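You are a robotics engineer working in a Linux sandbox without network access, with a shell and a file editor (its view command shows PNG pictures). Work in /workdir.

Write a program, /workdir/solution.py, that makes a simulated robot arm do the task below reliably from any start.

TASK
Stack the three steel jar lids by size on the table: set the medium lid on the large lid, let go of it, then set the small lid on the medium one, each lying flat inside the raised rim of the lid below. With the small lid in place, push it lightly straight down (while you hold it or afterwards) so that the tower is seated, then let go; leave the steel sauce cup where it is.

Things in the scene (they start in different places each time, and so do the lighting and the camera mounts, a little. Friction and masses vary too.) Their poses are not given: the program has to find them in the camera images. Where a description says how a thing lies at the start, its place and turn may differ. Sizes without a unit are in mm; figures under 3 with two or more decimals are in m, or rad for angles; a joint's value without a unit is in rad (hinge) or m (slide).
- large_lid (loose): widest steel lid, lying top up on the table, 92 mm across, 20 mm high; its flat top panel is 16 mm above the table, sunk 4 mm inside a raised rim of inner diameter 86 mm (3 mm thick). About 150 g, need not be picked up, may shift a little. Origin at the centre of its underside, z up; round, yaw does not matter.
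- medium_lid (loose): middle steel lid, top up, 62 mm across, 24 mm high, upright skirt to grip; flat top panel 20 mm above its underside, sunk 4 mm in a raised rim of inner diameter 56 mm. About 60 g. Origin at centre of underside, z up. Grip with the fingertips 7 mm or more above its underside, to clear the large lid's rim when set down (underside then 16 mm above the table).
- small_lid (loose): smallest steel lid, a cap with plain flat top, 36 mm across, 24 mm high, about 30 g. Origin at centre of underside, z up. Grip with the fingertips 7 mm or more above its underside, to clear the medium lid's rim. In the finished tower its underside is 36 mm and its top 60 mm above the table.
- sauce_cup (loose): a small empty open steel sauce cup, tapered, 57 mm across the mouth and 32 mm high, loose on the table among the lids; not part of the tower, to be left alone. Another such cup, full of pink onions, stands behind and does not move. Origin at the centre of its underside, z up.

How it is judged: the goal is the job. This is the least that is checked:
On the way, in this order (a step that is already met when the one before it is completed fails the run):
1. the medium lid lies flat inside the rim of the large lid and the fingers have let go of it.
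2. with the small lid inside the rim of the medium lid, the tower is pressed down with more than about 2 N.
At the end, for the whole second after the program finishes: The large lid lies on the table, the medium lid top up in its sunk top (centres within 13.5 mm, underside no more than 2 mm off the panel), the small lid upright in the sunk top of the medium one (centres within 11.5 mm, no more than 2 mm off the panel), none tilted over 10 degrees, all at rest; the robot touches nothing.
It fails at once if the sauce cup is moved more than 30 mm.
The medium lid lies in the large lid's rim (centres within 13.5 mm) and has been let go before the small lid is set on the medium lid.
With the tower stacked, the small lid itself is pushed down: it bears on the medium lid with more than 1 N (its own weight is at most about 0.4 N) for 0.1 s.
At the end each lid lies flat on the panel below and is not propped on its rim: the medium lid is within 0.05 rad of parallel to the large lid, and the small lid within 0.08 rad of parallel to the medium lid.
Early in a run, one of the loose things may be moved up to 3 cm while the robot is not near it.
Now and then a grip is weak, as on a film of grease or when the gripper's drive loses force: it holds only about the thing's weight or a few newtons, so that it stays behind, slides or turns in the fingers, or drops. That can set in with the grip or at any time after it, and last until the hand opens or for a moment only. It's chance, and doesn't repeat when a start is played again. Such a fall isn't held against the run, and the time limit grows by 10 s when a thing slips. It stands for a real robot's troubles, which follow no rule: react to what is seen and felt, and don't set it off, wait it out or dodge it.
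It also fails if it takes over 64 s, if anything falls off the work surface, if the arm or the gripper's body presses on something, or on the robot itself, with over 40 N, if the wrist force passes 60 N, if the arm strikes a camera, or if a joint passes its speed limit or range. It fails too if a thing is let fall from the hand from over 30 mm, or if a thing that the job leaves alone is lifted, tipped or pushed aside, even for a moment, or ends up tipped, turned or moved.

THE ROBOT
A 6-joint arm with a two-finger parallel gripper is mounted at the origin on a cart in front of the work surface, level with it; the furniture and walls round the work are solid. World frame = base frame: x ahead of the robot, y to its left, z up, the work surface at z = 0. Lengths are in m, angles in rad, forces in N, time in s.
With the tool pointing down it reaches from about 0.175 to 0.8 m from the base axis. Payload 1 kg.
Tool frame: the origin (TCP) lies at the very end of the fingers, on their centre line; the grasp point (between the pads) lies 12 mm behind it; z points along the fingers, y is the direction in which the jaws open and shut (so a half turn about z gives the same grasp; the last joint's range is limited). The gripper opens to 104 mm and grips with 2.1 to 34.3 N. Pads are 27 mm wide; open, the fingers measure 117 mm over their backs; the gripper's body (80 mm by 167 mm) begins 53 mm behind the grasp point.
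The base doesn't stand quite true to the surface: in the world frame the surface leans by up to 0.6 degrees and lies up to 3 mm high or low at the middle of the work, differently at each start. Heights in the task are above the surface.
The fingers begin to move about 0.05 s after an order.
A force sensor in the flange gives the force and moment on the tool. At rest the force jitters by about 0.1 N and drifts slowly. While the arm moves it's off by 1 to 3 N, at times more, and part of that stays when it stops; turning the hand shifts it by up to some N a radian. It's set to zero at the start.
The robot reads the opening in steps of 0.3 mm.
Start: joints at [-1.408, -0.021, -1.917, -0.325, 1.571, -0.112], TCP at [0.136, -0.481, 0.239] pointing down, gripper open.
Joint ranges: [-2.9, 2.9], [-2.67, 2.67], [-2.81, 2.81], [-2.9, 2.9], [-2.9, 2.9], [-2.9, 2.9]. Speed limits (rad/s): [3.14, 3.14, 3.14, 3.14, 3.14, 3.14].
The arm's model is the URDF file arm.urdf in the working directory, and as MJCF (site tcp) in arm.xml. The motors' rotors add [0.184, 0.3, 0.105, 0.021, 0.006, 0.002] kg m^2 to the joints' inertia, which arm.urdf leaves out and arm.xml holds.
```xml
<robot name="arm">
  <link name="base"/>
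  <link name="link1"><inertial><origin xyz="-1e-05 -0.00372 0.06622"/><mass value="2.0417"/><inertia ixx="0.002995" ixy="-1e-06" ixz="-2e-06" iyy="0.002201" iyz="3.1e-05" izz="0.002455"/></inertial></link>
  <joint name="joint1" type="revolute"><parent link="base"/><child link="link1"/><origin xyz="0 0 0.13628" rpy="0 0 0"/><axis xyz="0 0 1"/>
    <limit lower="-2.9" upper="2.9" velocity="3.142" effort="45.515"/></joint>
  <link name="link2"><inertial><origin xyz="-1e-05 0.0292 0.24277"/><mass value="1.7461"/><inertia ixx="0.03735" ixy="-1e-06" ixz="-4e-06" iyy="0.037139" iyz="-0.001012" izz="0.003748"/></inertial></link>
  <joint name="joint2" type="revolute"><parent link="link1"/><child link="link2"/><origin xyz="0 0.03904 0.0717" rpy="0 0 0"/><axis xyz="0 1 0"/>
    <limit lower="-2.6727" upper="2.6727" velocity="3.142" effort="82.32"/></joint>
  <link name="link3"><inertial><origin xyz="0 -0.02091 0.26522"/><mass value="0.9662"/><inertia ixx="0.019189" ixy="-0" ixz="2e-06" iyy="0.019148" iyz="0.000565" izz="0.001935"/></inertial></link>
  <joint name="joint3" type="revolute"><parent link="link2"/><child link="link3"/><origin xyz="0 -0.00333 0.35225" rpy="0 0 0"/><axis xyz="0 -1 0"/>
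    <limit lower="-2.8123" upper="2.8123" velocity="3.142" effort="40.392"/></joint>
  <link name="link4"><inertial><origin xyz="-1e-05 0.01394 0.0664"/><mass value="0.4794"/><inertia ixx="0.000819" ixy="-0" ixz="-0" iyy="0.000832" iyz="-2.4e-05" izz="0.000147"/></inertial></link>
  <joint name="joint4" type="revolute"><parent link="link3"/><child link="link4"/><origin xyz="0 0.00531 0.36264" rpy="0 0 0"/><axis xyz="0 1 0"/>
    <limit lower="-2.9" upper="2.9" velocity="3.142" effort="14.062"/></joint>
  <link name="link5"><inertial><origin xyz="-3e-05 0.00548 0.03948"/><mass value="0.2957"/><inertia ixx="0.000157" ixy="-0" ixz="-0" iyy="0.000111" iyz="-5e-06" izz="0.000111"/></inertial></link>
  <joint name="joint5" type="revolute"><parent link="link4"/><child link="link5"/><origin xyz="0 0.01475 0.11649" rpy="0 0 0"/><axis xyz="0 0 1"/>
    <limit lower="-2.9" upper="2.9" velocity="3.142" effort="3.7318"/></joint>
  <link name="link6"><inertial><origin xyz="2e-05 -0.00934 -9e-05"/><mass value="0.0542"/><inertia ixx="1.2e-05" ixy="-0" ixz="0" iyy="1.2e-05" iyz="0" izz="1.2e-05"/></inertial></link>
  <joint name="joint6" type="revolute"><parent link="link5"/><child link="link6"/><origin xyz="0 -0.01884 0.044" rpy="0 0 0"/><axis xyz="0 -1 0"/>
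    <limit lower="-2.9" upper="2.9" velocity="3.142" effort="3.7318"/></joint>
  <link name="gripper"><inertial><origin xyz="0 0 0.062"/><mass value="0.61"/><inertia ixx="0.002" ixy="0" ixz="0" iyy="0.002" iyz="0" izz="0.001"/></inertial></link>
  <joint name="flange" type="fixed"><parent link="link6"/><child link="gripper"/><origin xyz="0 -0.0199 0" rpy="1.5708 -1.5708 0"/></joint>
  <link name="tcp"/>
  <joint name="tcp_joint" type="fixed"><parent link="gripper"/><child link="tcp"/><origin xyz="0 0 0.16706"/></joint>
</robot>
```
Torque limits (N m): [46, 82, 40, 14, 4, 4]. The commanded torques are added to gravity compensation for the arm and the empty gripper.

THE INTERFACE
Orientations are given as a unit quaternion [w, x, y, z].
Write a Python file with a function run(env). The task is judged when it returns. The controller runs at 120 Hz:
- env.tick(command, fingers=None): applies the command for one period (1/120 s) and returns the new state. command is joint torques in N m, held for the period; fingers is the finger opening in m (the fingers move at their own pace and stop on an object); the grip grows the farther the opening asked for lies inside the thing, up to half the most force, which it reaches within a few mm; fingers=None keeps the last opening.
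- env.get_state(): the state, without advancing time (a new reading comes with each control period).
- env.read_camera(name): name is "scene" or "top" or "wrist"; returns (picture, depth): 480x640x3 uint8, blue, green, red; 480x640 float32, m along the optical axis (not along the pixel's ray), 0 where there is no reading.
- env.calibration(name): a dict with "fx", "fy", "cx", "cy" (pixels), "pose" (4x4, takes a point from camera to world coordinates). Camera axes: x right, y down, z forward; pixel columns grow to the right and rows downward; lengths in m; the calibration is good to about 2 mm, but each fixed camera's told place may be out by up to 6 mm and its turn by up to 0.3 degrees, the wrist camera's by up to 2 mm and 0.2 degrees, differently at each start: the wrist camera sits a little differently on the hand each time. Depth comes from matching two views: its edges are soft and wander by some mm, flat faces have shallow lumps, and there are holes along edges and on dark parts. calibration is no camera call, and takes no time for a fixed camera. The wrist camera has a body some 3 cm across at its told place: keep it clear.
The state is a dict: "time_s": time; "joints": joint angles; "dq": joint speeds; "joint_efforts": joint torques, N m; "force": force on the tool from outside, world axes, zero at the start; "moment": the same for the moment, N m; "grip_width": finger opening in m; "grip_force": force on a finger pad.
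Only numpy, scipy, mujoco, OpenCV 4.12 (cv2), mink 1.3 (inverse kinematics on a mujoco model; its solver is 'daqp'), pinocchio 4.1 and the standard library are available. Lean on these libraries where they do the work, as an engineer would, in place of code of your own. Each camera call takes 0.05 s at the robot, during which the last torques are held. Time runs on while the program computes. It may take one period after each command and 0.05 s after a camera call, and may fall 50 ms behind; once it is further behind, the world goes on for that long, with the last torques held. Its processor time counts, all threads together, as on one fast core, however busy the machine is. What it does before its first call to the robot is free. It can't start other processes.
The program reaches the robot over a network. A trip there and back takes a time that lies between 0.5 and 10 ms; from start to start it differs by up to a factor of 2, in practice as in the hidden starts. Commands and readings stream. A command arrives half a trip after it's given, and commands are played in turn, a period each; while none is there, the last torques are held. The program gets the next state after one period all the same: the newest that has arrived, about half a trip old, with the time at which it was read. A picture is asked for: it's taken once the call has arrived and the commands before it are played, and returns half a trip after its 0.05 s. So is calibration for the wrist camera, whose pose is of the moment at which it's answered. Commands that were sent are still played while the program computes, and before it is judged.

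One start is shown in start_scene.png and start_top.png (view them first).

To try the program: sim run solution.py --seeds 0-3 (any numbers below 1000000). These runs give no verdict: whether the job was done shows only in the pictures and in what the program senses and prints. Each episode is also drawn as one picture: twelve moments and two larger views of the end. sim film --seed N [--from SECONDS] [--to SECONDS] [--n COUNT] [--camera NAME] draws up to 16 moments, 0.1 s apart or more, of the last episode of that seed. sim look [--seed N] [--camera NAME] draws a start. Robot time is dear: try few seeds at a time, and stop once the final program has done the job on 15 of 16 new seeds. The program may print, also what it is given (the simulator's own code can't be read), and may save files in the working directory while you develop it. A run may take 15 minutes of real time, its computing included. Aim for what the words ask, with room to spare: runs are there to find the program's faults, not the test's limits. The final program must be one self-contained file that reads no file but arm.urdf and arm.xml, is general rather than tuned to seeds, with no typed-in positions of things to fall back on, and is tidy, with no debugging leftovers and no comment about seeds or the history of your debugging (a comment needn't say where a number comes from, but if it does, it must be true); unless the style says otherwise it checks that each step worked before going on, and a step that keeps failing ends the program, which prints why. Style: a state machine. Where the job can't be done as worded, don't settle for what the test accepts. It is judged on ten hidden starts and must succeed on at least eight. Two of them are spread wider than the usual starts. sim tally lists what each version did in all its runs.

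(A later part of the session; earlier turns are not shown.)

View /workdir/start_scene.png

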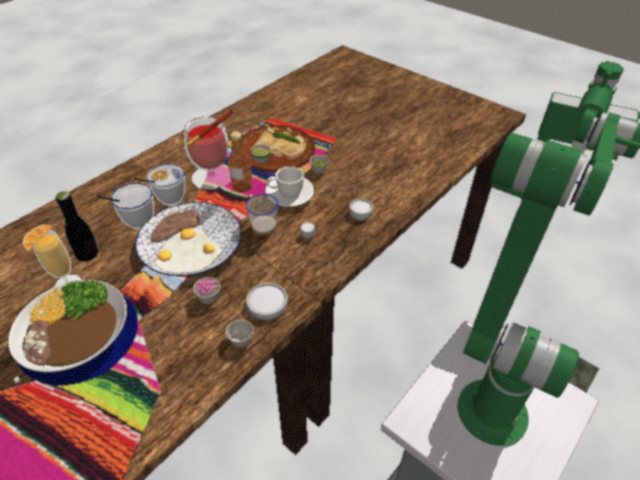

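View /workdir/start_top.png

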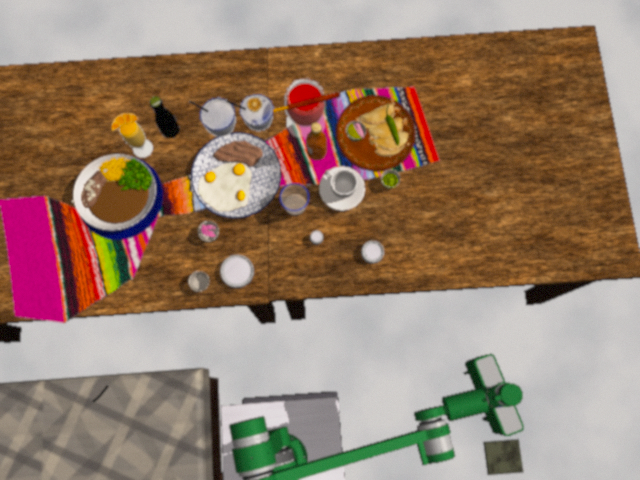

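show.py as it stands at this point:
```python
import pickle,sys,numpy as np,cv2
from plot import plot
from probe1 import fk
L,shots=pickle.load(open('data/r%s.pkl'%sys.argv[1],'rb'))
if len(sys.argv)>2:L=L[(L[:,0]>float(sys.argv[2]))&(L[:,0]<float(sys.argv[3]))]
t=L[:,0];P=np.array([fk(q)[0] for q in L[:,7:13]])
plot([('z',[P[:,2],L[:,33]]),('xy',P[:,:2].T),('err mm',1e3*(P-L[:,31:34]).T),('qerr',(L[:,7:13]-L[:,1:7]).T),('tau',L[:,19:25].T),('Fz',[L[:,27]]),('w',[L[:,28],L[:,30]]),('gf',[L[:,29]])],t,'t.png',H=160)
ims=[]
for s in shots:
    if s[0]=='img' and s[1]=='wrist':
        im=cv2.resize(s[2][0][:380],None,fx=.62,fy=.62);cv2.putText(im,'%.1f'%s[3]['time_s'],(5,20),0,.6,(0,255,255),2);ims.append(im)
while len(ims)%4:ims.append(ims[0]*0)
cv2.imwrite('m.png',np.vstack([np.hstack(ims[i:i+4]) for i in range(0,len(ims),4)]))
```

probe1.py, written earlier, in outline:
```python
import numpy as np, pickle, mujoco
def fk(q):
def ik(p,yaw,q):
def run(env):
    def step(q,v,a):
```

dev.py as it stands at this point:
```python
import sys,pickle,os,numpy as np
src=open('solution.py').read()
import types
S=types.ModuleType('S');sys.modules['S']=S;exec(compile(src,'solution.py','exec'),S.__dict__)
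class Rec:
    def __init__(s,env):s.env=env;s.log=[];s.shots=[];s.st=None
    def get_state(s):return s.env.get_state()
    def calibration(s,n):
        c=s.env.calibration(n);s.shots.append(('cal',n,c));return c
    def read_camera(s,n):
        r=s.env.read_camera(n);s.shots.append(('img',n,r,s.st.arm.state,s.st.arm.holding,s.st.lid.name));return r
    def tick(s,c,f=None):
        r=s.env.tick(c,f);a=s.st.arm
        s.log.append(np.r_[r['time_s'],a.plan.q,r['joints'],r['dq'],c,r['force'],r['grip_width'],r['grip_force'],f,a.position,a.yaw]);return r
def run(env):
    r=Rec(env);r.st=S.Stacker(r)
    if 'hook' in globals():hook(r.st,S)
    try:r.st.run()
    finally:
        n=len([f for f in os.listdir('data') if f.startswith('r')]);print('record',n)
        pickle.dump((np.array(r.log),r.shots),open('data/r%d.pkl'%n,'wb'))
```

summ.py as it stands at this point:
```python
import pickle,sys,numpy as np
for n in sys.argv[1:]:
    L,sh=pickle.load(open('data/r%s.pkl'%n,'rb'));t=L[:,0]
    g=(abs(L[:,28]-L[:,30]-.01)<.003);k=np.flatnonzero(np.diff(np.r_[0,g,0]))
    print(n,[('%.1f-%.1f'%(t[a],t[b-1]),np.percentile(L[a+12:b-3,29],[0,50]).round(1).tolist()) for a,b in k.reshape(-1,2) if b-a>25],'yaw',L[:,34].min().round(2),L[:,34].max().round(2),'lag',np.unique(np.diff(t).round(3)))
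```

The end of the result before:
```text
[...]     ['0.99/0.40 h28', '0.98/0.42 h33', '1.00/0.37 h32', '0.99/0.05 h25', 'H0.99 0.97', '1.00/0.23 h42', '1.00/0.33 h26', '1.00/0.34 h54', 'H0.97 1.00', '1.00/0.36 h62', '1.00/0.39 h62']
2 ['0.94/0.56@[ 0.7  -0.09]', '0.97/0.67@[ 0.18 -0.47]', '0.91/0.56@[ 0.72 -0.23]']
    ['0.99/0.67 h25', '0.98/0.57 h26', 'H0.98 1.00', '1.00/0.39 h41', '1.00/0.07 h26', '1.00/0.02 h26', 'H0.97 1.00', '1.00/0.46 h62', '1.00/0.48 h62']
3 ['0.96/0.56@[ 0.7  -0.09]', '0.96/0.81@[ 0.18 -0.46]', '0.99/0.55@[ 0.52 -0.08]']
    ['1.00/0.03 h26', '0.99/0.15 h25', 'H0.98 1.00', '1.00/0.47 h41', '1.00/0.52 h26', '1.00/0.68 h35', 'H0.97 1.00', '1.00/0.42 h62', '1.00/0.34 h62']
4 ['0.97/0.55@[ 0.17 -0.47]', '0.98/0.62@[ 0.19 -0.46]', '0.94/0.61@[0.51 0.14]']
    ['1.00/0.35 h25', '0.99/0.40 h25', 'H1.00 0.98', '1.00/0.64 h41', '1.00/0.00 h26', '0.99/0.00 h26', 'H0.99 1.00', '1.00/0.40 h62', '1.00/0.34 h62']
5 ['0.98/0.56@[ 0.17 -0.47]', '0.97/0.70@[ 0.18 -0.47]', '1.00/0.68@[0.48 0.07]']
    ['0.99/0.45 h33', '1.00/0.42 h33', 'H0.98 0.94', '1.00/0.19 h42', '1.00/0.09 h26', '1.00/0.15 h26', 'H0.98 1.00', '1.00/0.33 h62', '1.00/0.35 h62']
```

```bash
cd /workdir; mk(){ sed 's/^        r=s.env.tick(c,f);a=s.st.arm/        r=s.env.tick(c,inject(s.st,f));a=s.st.arm/' dev.py > $1; cat >> $1 <<E
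DIST=$2;TICKS=$3
done={}
def inject(st,f):
    a=st.arm
    if not a.holding:return f
    d=np.linalg.norm(a.position[:2]-st.places[S.BELOW[st.lid]])
    k=st.lid.name
    if k not in done and d<DIST[st.lid is S.SMALL] and a.position[2]>.035:done[k]=TICKS;print('INJECT',a.state['time_s'],a.position)
    if done.get(k,0)>0:done[k]-=1;return 2*st.lid.radius+.0012
    return f
E
}; mk devA.py "(.11,.11)" 22; mk devB.py "(.052,.034)" 22; sim run devA.py --seeds 8; sim run devB.py --seeds 9-10
```

```text
seed 8: ran (39.95 s, 0.35 s of it while the program computed)
  peaks (forces smoothed over 0.04 s; joint_speed as a share of its limit): {'wrist_N': 4.98, 'joint_speed': 0.53}
  printed:
    INJECT 7.6083 [0.60731429 0.01532682 0.05744202]
      9.1 s  CARRY failed: the medium lid slipped out of the fingers
     17.5 s  the medium lid lies 0.7 mm off centre, 0.4 mm off the panel, tilted 0.004 rad
    INJECT 22.575 [0.53821161 0.22008032 0.0748158 ]
     24.0 s  CARRY failed: the small lid slipped out of the fingers
     24.2 s  CHECK failed: the small lid is not seen on the medium lid
     34.0 s  the small lid lies 0.6 mm off centre, 0.4 mm off the panel, tilted 0.002 rad
     38.4 s  the small lid lies 0.9 mm off centre, 0.3 mm off the panel, tilted 0.017 rad
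     38.4 s  the tower is stacked and pressed
    record 6
seed 8 drawn, picture: /workdir/pics/film_9_8.png
1 run
seed 9: ran (39.18 s, 0.36 s of it while the program computed)
  peaks (forces smoothed over 0.04 s; joint_speed as a share of its limit): {'wrist_N': 4.56, 'joint_speed': 0.53}
  printed:
    INJECT 6.8667 [ 0.54084722 -0.13079792  0.05722524]
      8.4 s  CARRY failed: the medium lid slipped out of the fingers
      8.6 s  CHECK failed: the medium lid lies 10.2 mm off centre, 0.4 mm off the panel, tilted 0.002 rad
     16.9 s  the medium lid lies 1.1 mm off centre, 0.4 mm off the panel, tilted 0.003 rad
    INJECT 21.8583 [ 0.50452809 -0.10159731  0.07326286]
     23.2 s  ALIGN failed: the small lid slipped out of the fingers
     23.4 s  CHECK failed: the small lid lies 10.3 mm off centre, 0.5 mm off the panel, tilted 0.010 rad
     33.2 s  the small lid lies 1.4 mm off centre, 0.4 mm off the panel, tilted 0.003 rad
     37.6 s  the small lid lies 2.3 mm off centre, 0.4 mm off the panel, tilted 0.002 rad
     37.6 s  the tower is stacked and pressed
    record 8
seed 10: ran (29.77 s, 0.39 s of it while the program computed)
  peaks (forces smoothed over 0.04 s; joint_speed as a share of its limit): {'wrist_N': 4.53, 'joint_speed': 0.52}
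  printed:
    INJECT 10.4417 [ 0.5245529  -0.01410952  0.05774692]
     11.9 s  CARRY failed: the medium lid slipped out of the fingers
     12.2 s  the medium lid lies 7.2 mm off centre, 0.3 mm off the panel, tilted 0.003 rad
    INJECT 22.4667 [0.50840378 0.05136099 0.0757877 ]
     23.7 s  CARRY failed: the small lid slipped out of the fingers
     23.9 s  the small lid lies 3.2 mm off centre, 0.3 mm off the panel, tilted 0.012 rad
     28.2 s  the small lid lies 2.6 mm off centre, 0.3 mm off the panel, tilted 0.007 rad
     28.2 s  the tower is stacked and pressed
    record 7
seed 9 drawn, picture: /workdir/pics/film_11_9.png
seed 10 drawn, picture: /workdir/pics/film_11_10.png
2 run
```

```bash
cd /workdir; python show.py 6; cp m.png m6.png; python show.py 8 5 24; python -c "
import cv2,numpy as np;cv2.imwrite('m.png',np.vstack([cv2.imread('m6.png'),cv2.imread('m.png')]))"
```

View /workdir/m.png

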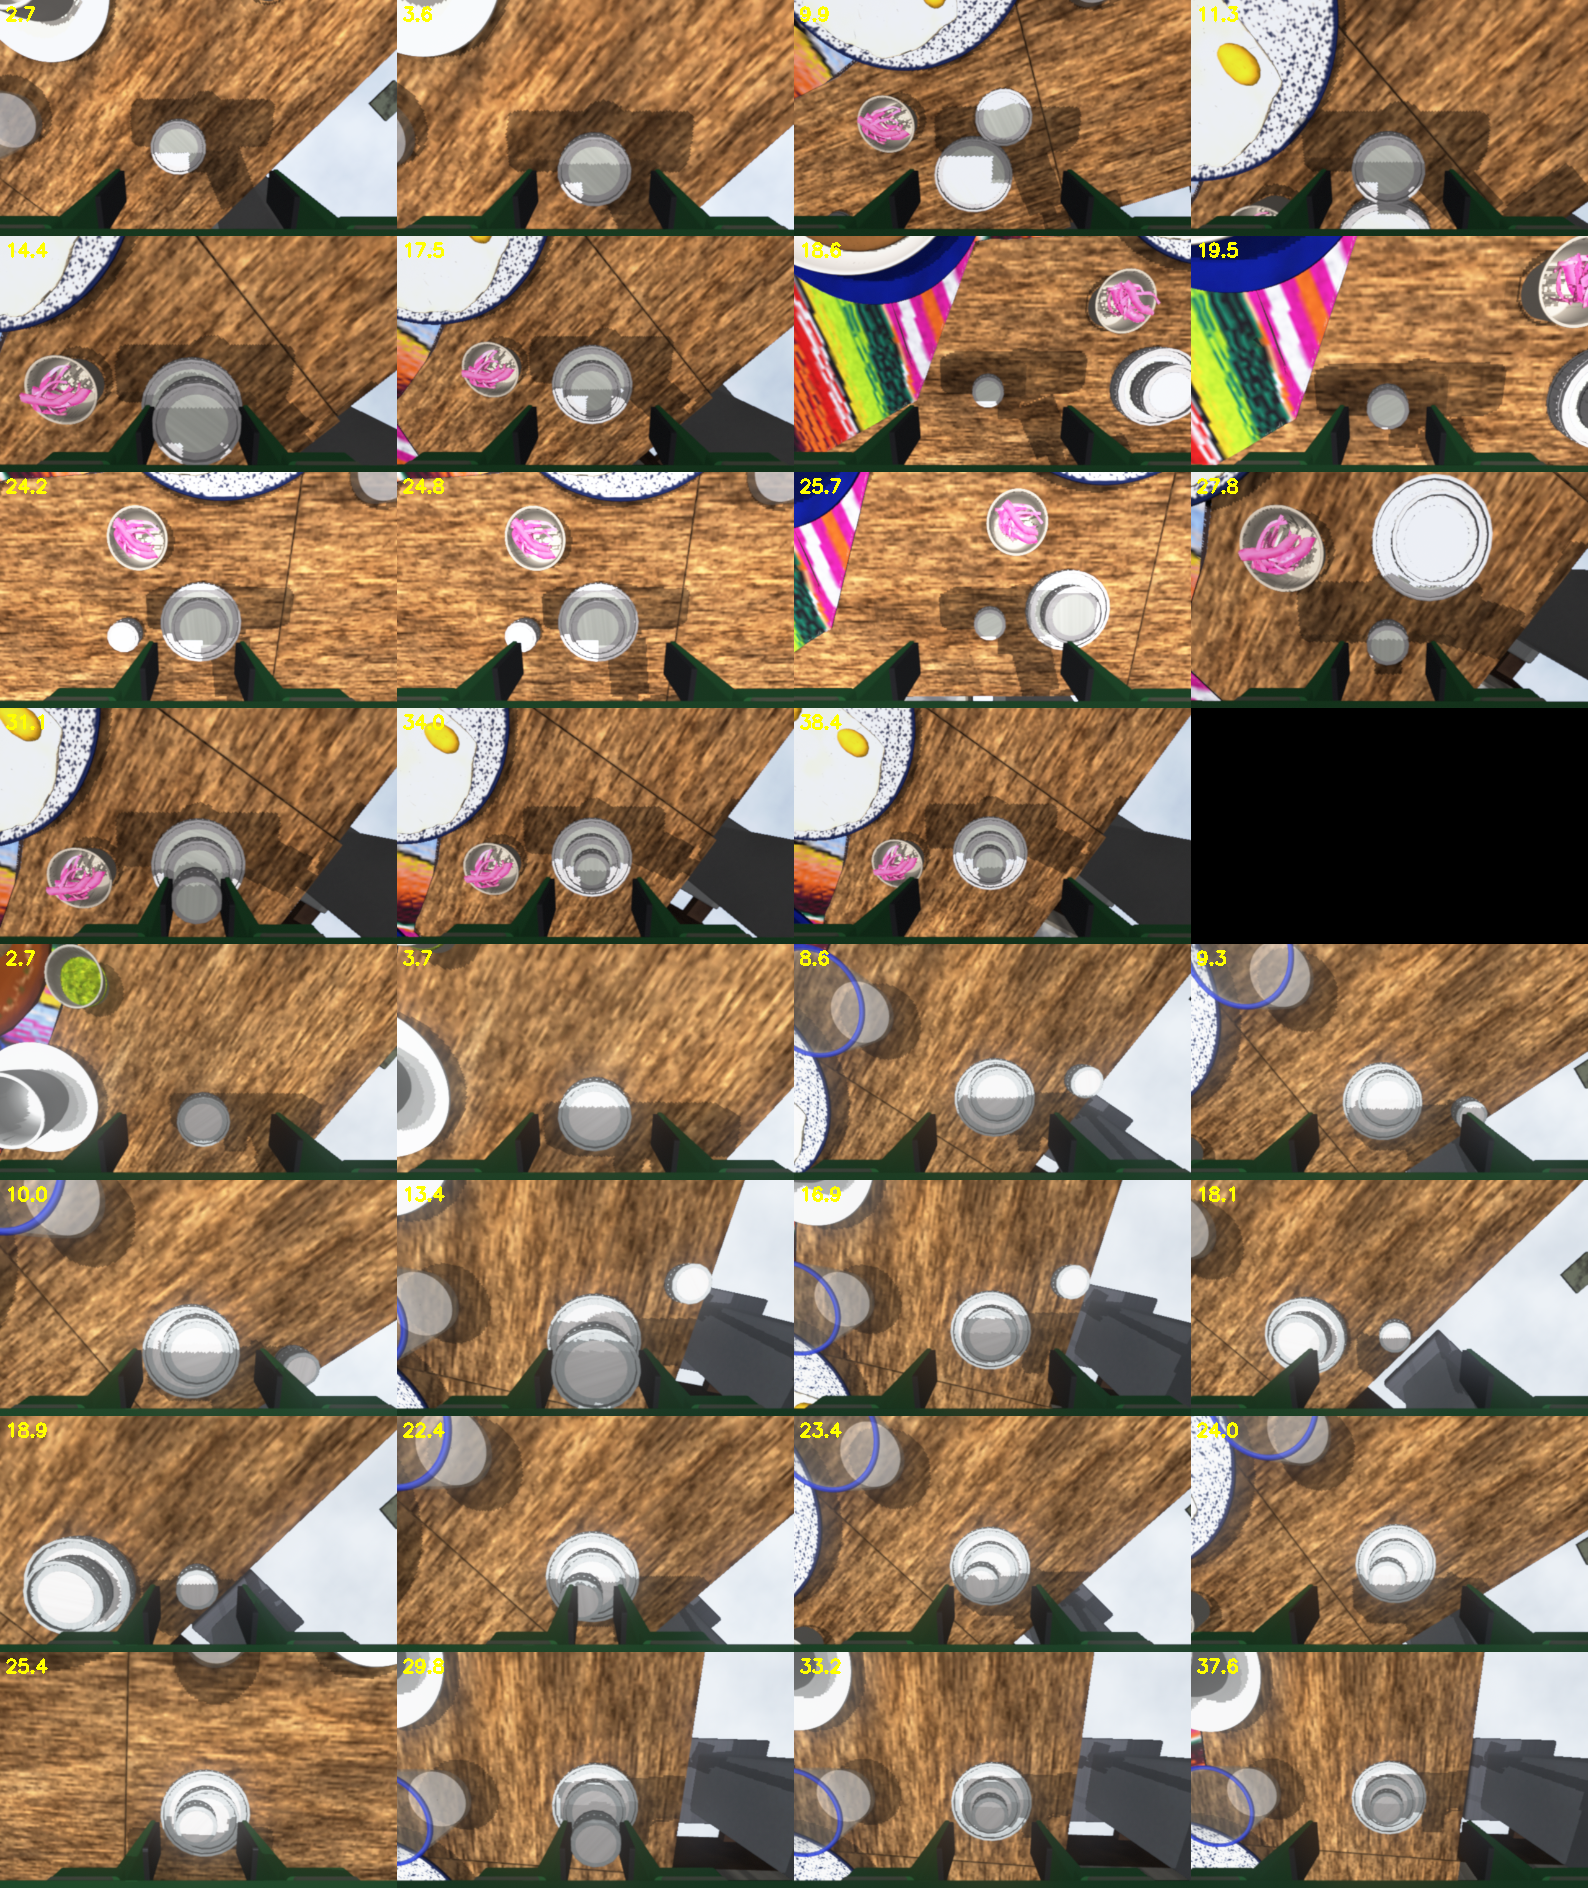

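```bash
cd /workdir; sed 's/^DIST=.*/DIST=(.088,.07);TICKS=22/' devB.py > devC.py; sim run devC.py --seeds 11-12
```

```text
seed 11: ran (42.38 s, 0.42 s of it while the program computed)
  peaks (forces smoothed over 0.04 s; joint_speed as a share of its limit): {'wrist_N': 4.35, 'joint_speed': 0.52}
  printed:
    INJECT 8.625 [0.48253771 0.14647516 0.05263105]
     12.8 s  the medium lid lies 1.0 mm off centre, 0.4 mm off the panel, tilted 0.006 rad
    INJECT 20.95 [ 0.48306556 -0.00560207  0.07058912]
     22.4 s  CARRY failed: the small lid slipped out of the fingers
     28.6 s  CARRY failed: the small lid slipped out of the fingers
     36.6 s  the small lid lies 0.6 mm off centre, -0.0 mm off the panel, tilted 0.008 rad
     40.8 s  the small lid lies 1.2 mm off centre, -0.1 mm off the panel, tilted 0.008 rad
     40.8 s  the tower is stacked and pressed
    record 10
seed 12: ran (37.2 s, 0.6 s of it while the program computed)
  peaks (forces smoothed over 0.04 s; joint_speed as a share of its limit): {'wrist_N': 4.74, 'joint_speed': 0.52}
  printed:
    INJECT 8.8583 [0.5838846  0.02878671 0.09008605]
     13.9 s  the medium lid lies 1.1 mm off centre, 0.4 mm off the panel, tilted 0.002 rad
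    INJECT 19.3667 [0.54256814 0.17907067 0.07443449]
     20.8 s  CARRY failed: the small lid slipped out of the fingers
     21.0 s  CHECK failed: the small lid is not seen on the medium lid
     31.1 s  the small lid lies 2.1 mm off centre, 0.0 mm off the panel, tilted 0.005 rad
     35.6 s  the small lid lies 2.6 mm off centre, 0.0 mm off the panel, tilted 0.009 rad
     35.6 s  the tower is stacked and pressed
    record 9
seed 11 drawn, picture: /workdir/pics/film_13_11.png
seed 12 drawn, picture: /workdir/pics/film_13_12.png
2 run
```

```bash
cd /workdir; python show.py 9; cp m.png m6.png; python show.py 10 6 32; python -c "
import cv2,numpy as np;cv2.imwrite('m.png',np.vstack([cv2.imread('m6.png'),cv2.imread('m.png')]))"; python off4.py 9 10; python summ.py 9 10
```

View /workdir/m.png

View /workdir/t.png

```text
9 ['0.93/0.55@[ 0.61 -0.26]', '0.99/0.66@[ 0.19 -0.46]', '0.89/0.63@[0.55 0.08]']
    ['1.00/0.42 h25', '0.98/0.44 h25', 'H0.99 0.99', '1.00/0.64 h56', '1.00/0.10 h25', '0.99/0.16 h26', '1.00/0.47 h56', '0.47/0.42 h56', '1.00/0.44 h55', '1.00/0.39 h40', '1.00/0.53 h26', 'H0.97 1.00', '1.00/0.48 h62', '1.00/0.46 h62']
10 ['0.93/0.55@[ 0.17 -0.47]', '0.97/0.76@[ 0.18 -0.47]', '0.88/0.67@[0.68 0.05]']
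    ['1.00/0.39 h25', '0.99/0.63 h25', 'H0.98 1.00', '1.00/0.27 h41', '1.00/0.29 h26', '1.00/0.43 h26', '1.00/0.39 h41', '1.00/0.57 h33', '0.99/0.60 h33', '1.00/0.59 h33', '1.00/0.55 h33', 'H0.97 1.00', '1.00/0.31 h62', '1.00/0.34 h62']
9 [('5.8-12.7', [0.3, 17.1]), ('17.4-19.6', [0.0, 17.1]), ('26.2-30.0', [17.1, 17.1])] yaw -1.29 0.08 lag [0.008 0.058 0.067 0.108 0.225]
10 [('7.3-11.5', [0.4, 17.1]), ('17.2-21.2', [0.0, 17.1]), ('26.7-27.3', [1.8, 1.9]), ('31.4-35.5', [17.1, 17.1])] yaw -1.29 -0.15 lag [0.008 0.058 0.067 0.108]
```

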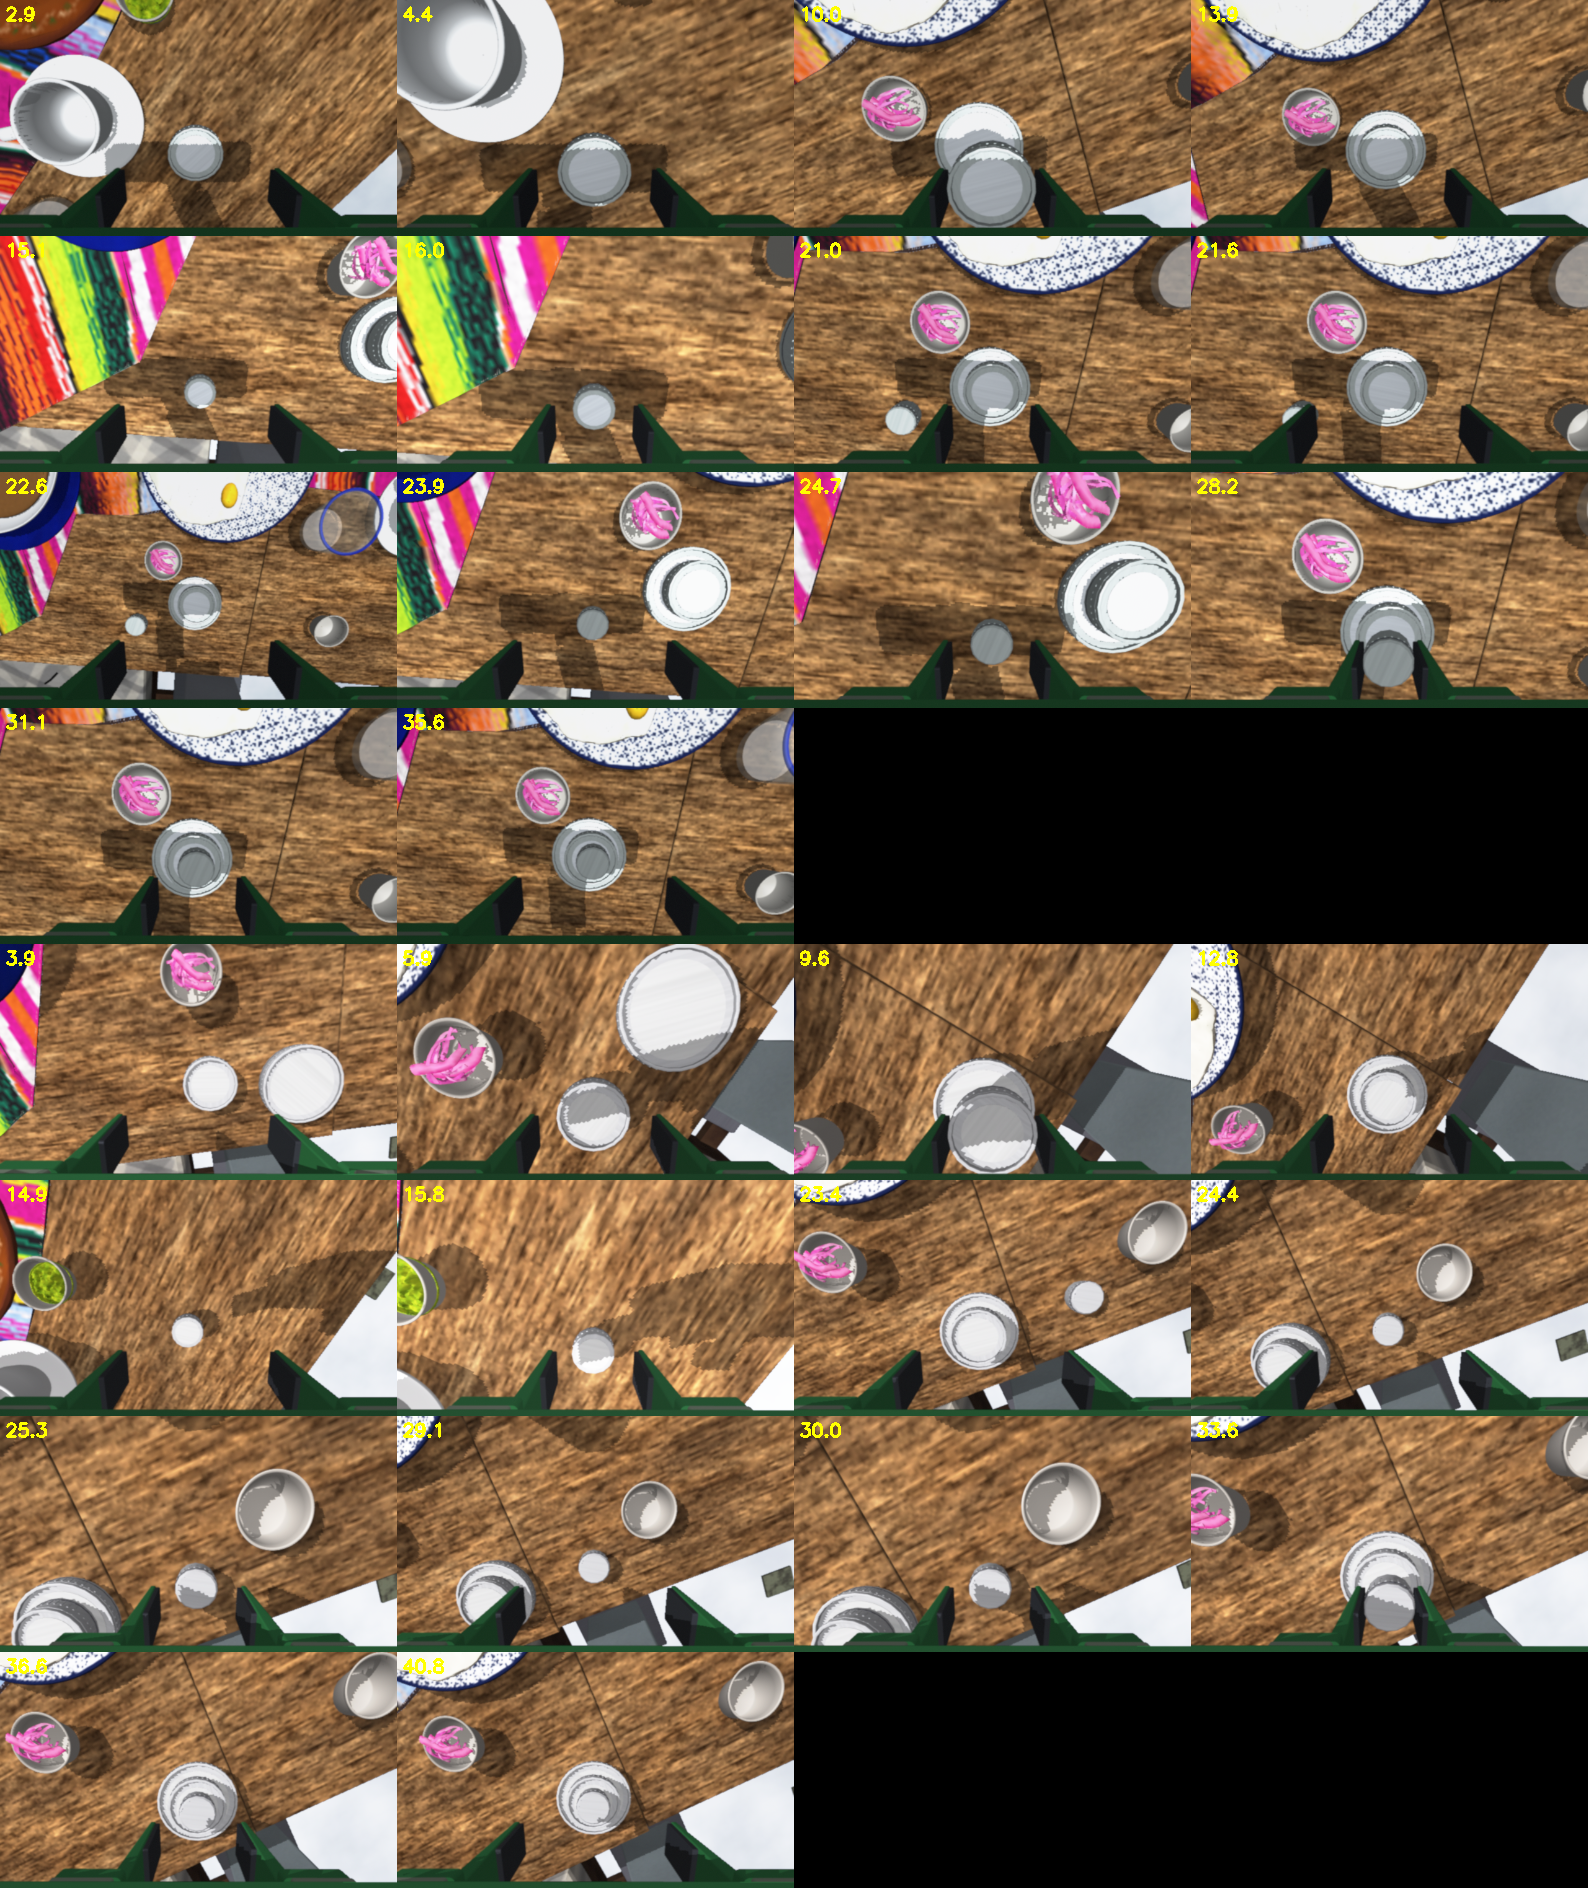

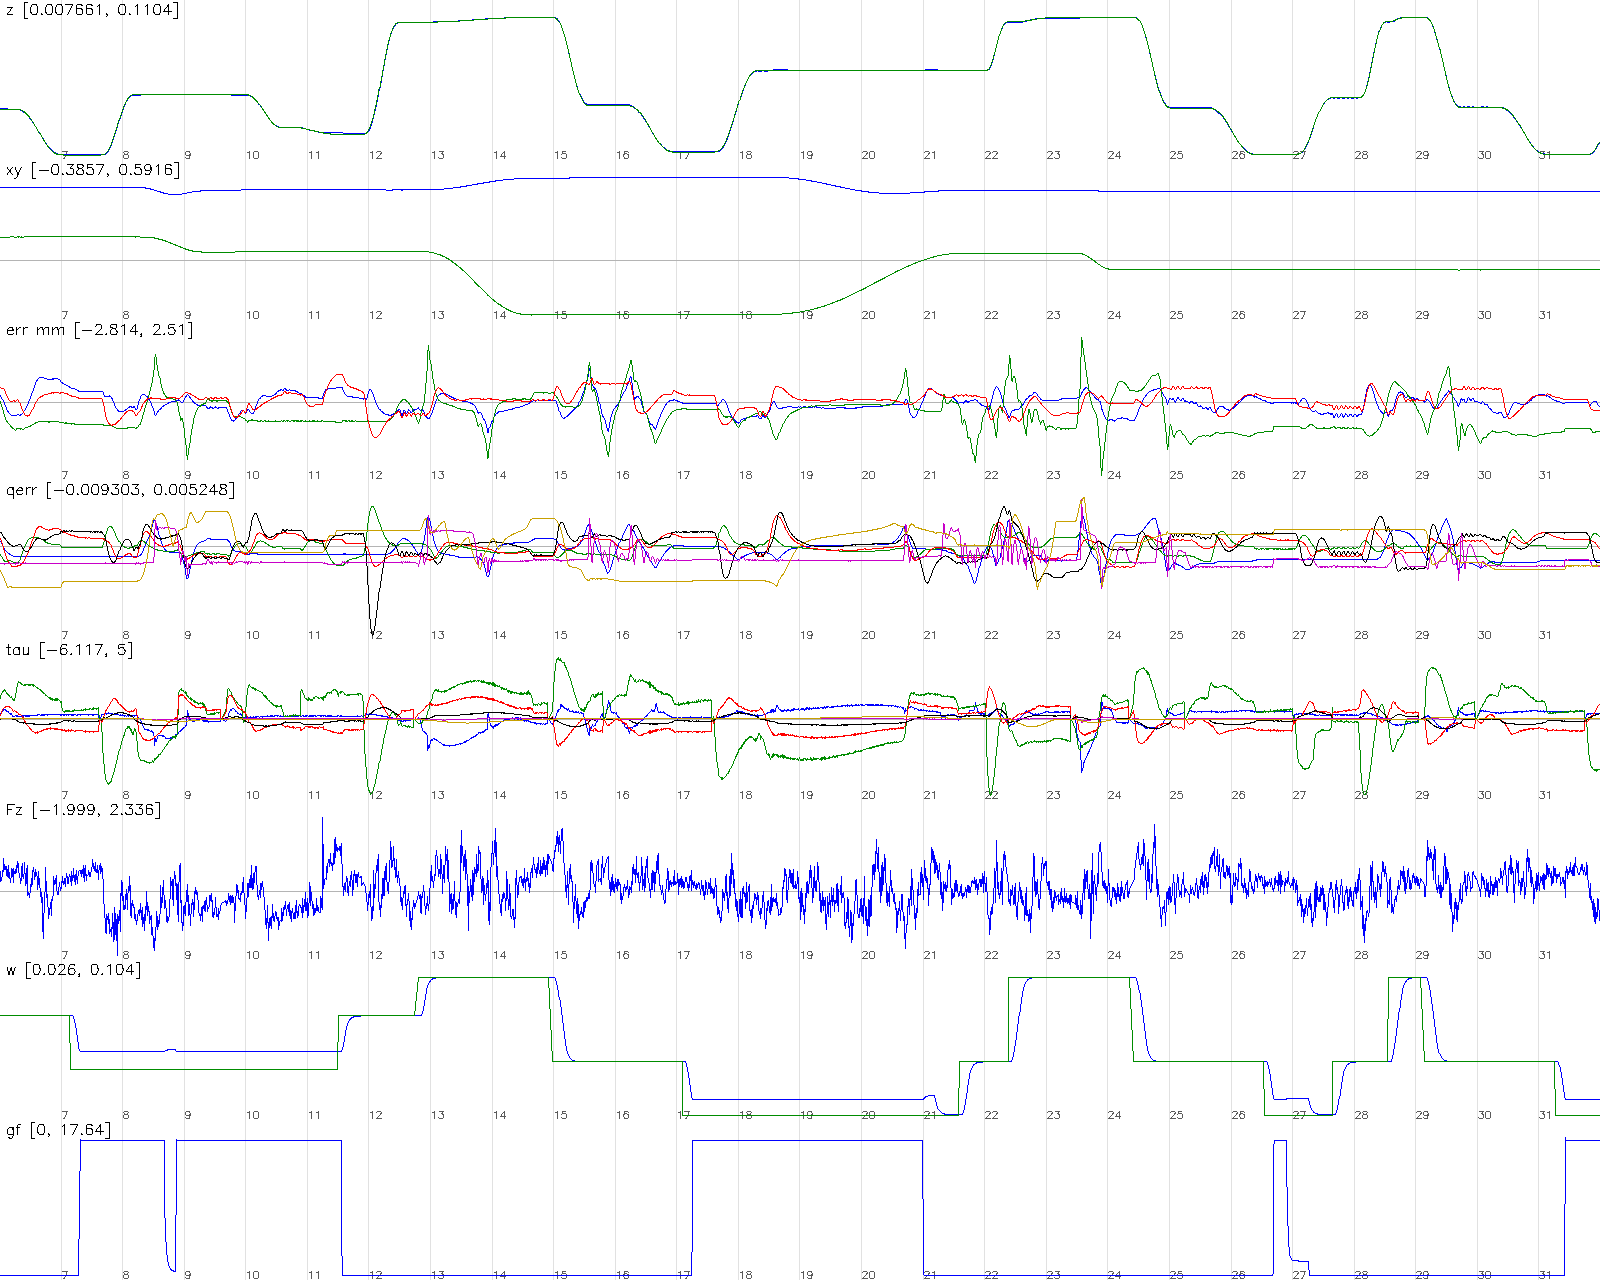

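```bash
cd /workdir; cat > off5.py <<'E'
import pickle,sys,numpy as np,solution as S,cv2
from probe1 import fk
rows=[]
for n in sys.argv[1:]:
  L,shots=pickle.load(open('data/r%s.pkl'%n,'rb'));ims=[]
  for k,s in enumerate(shots):
    if s[0]!='img' or s[1]!='wrist' or 'small' not in s[5]:continue
    st=s[3];c=shots[k-1][2];v=S.View(*s[2],c,fine=True);x,Q,J=fk(st['joints']);v.hide_hand(x,Q,st['grip_width'])
    h=v.find_lid(S.SMALL,x[:2],.03,np.arange(.009,.095,.003),.5)
    if h is None:continue
    p=np.linalg.inv(c['pose'])@np.r_[h.xy,v.table_z(h.xy)+h.underside+.024,1];u,w=int(p[0]/p[2]*c['fx']+c['cx']),int(p[1]/p[2]*c['fy']+c['cy'])
    if p[2]>.2:continue
    a=np.s_[w-62:w+55,u-58:u+59]
    d=cv2.applyColorMap(np.clip((cv2.GaussianBlur(v.point_heights,(0,0),.8)-h.underside-.020)/.006*255,0,255).astype('u1'),cv2.COLORMAP_JET)
    im=cv2.resize(np.vstack([s[2][0][a],d[a]]),None,fx=2.6,fy=2.6,interpolation=cv2.INTER_CUBIC);cv2.putText(im,'%.1f u%.1f'%(st['time_s'],h.underside*1e3),(5,20),0,.6,(0,255,255),2);ims.append(im)
  ims=ims[:5]
  while len(ims)<5:ims.append(ims[0]*0)
  rows.append(np.hstack(ims))
cv2.imwrite('m.png',np.vstack(rows))
E
python off5.py 9 10 6; sim film --seed 11 --from 20.9 --to 22.0 --n 12
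```

View /workdir/m.png

```text
picture: /workdir/pics/part_0_11.png
```

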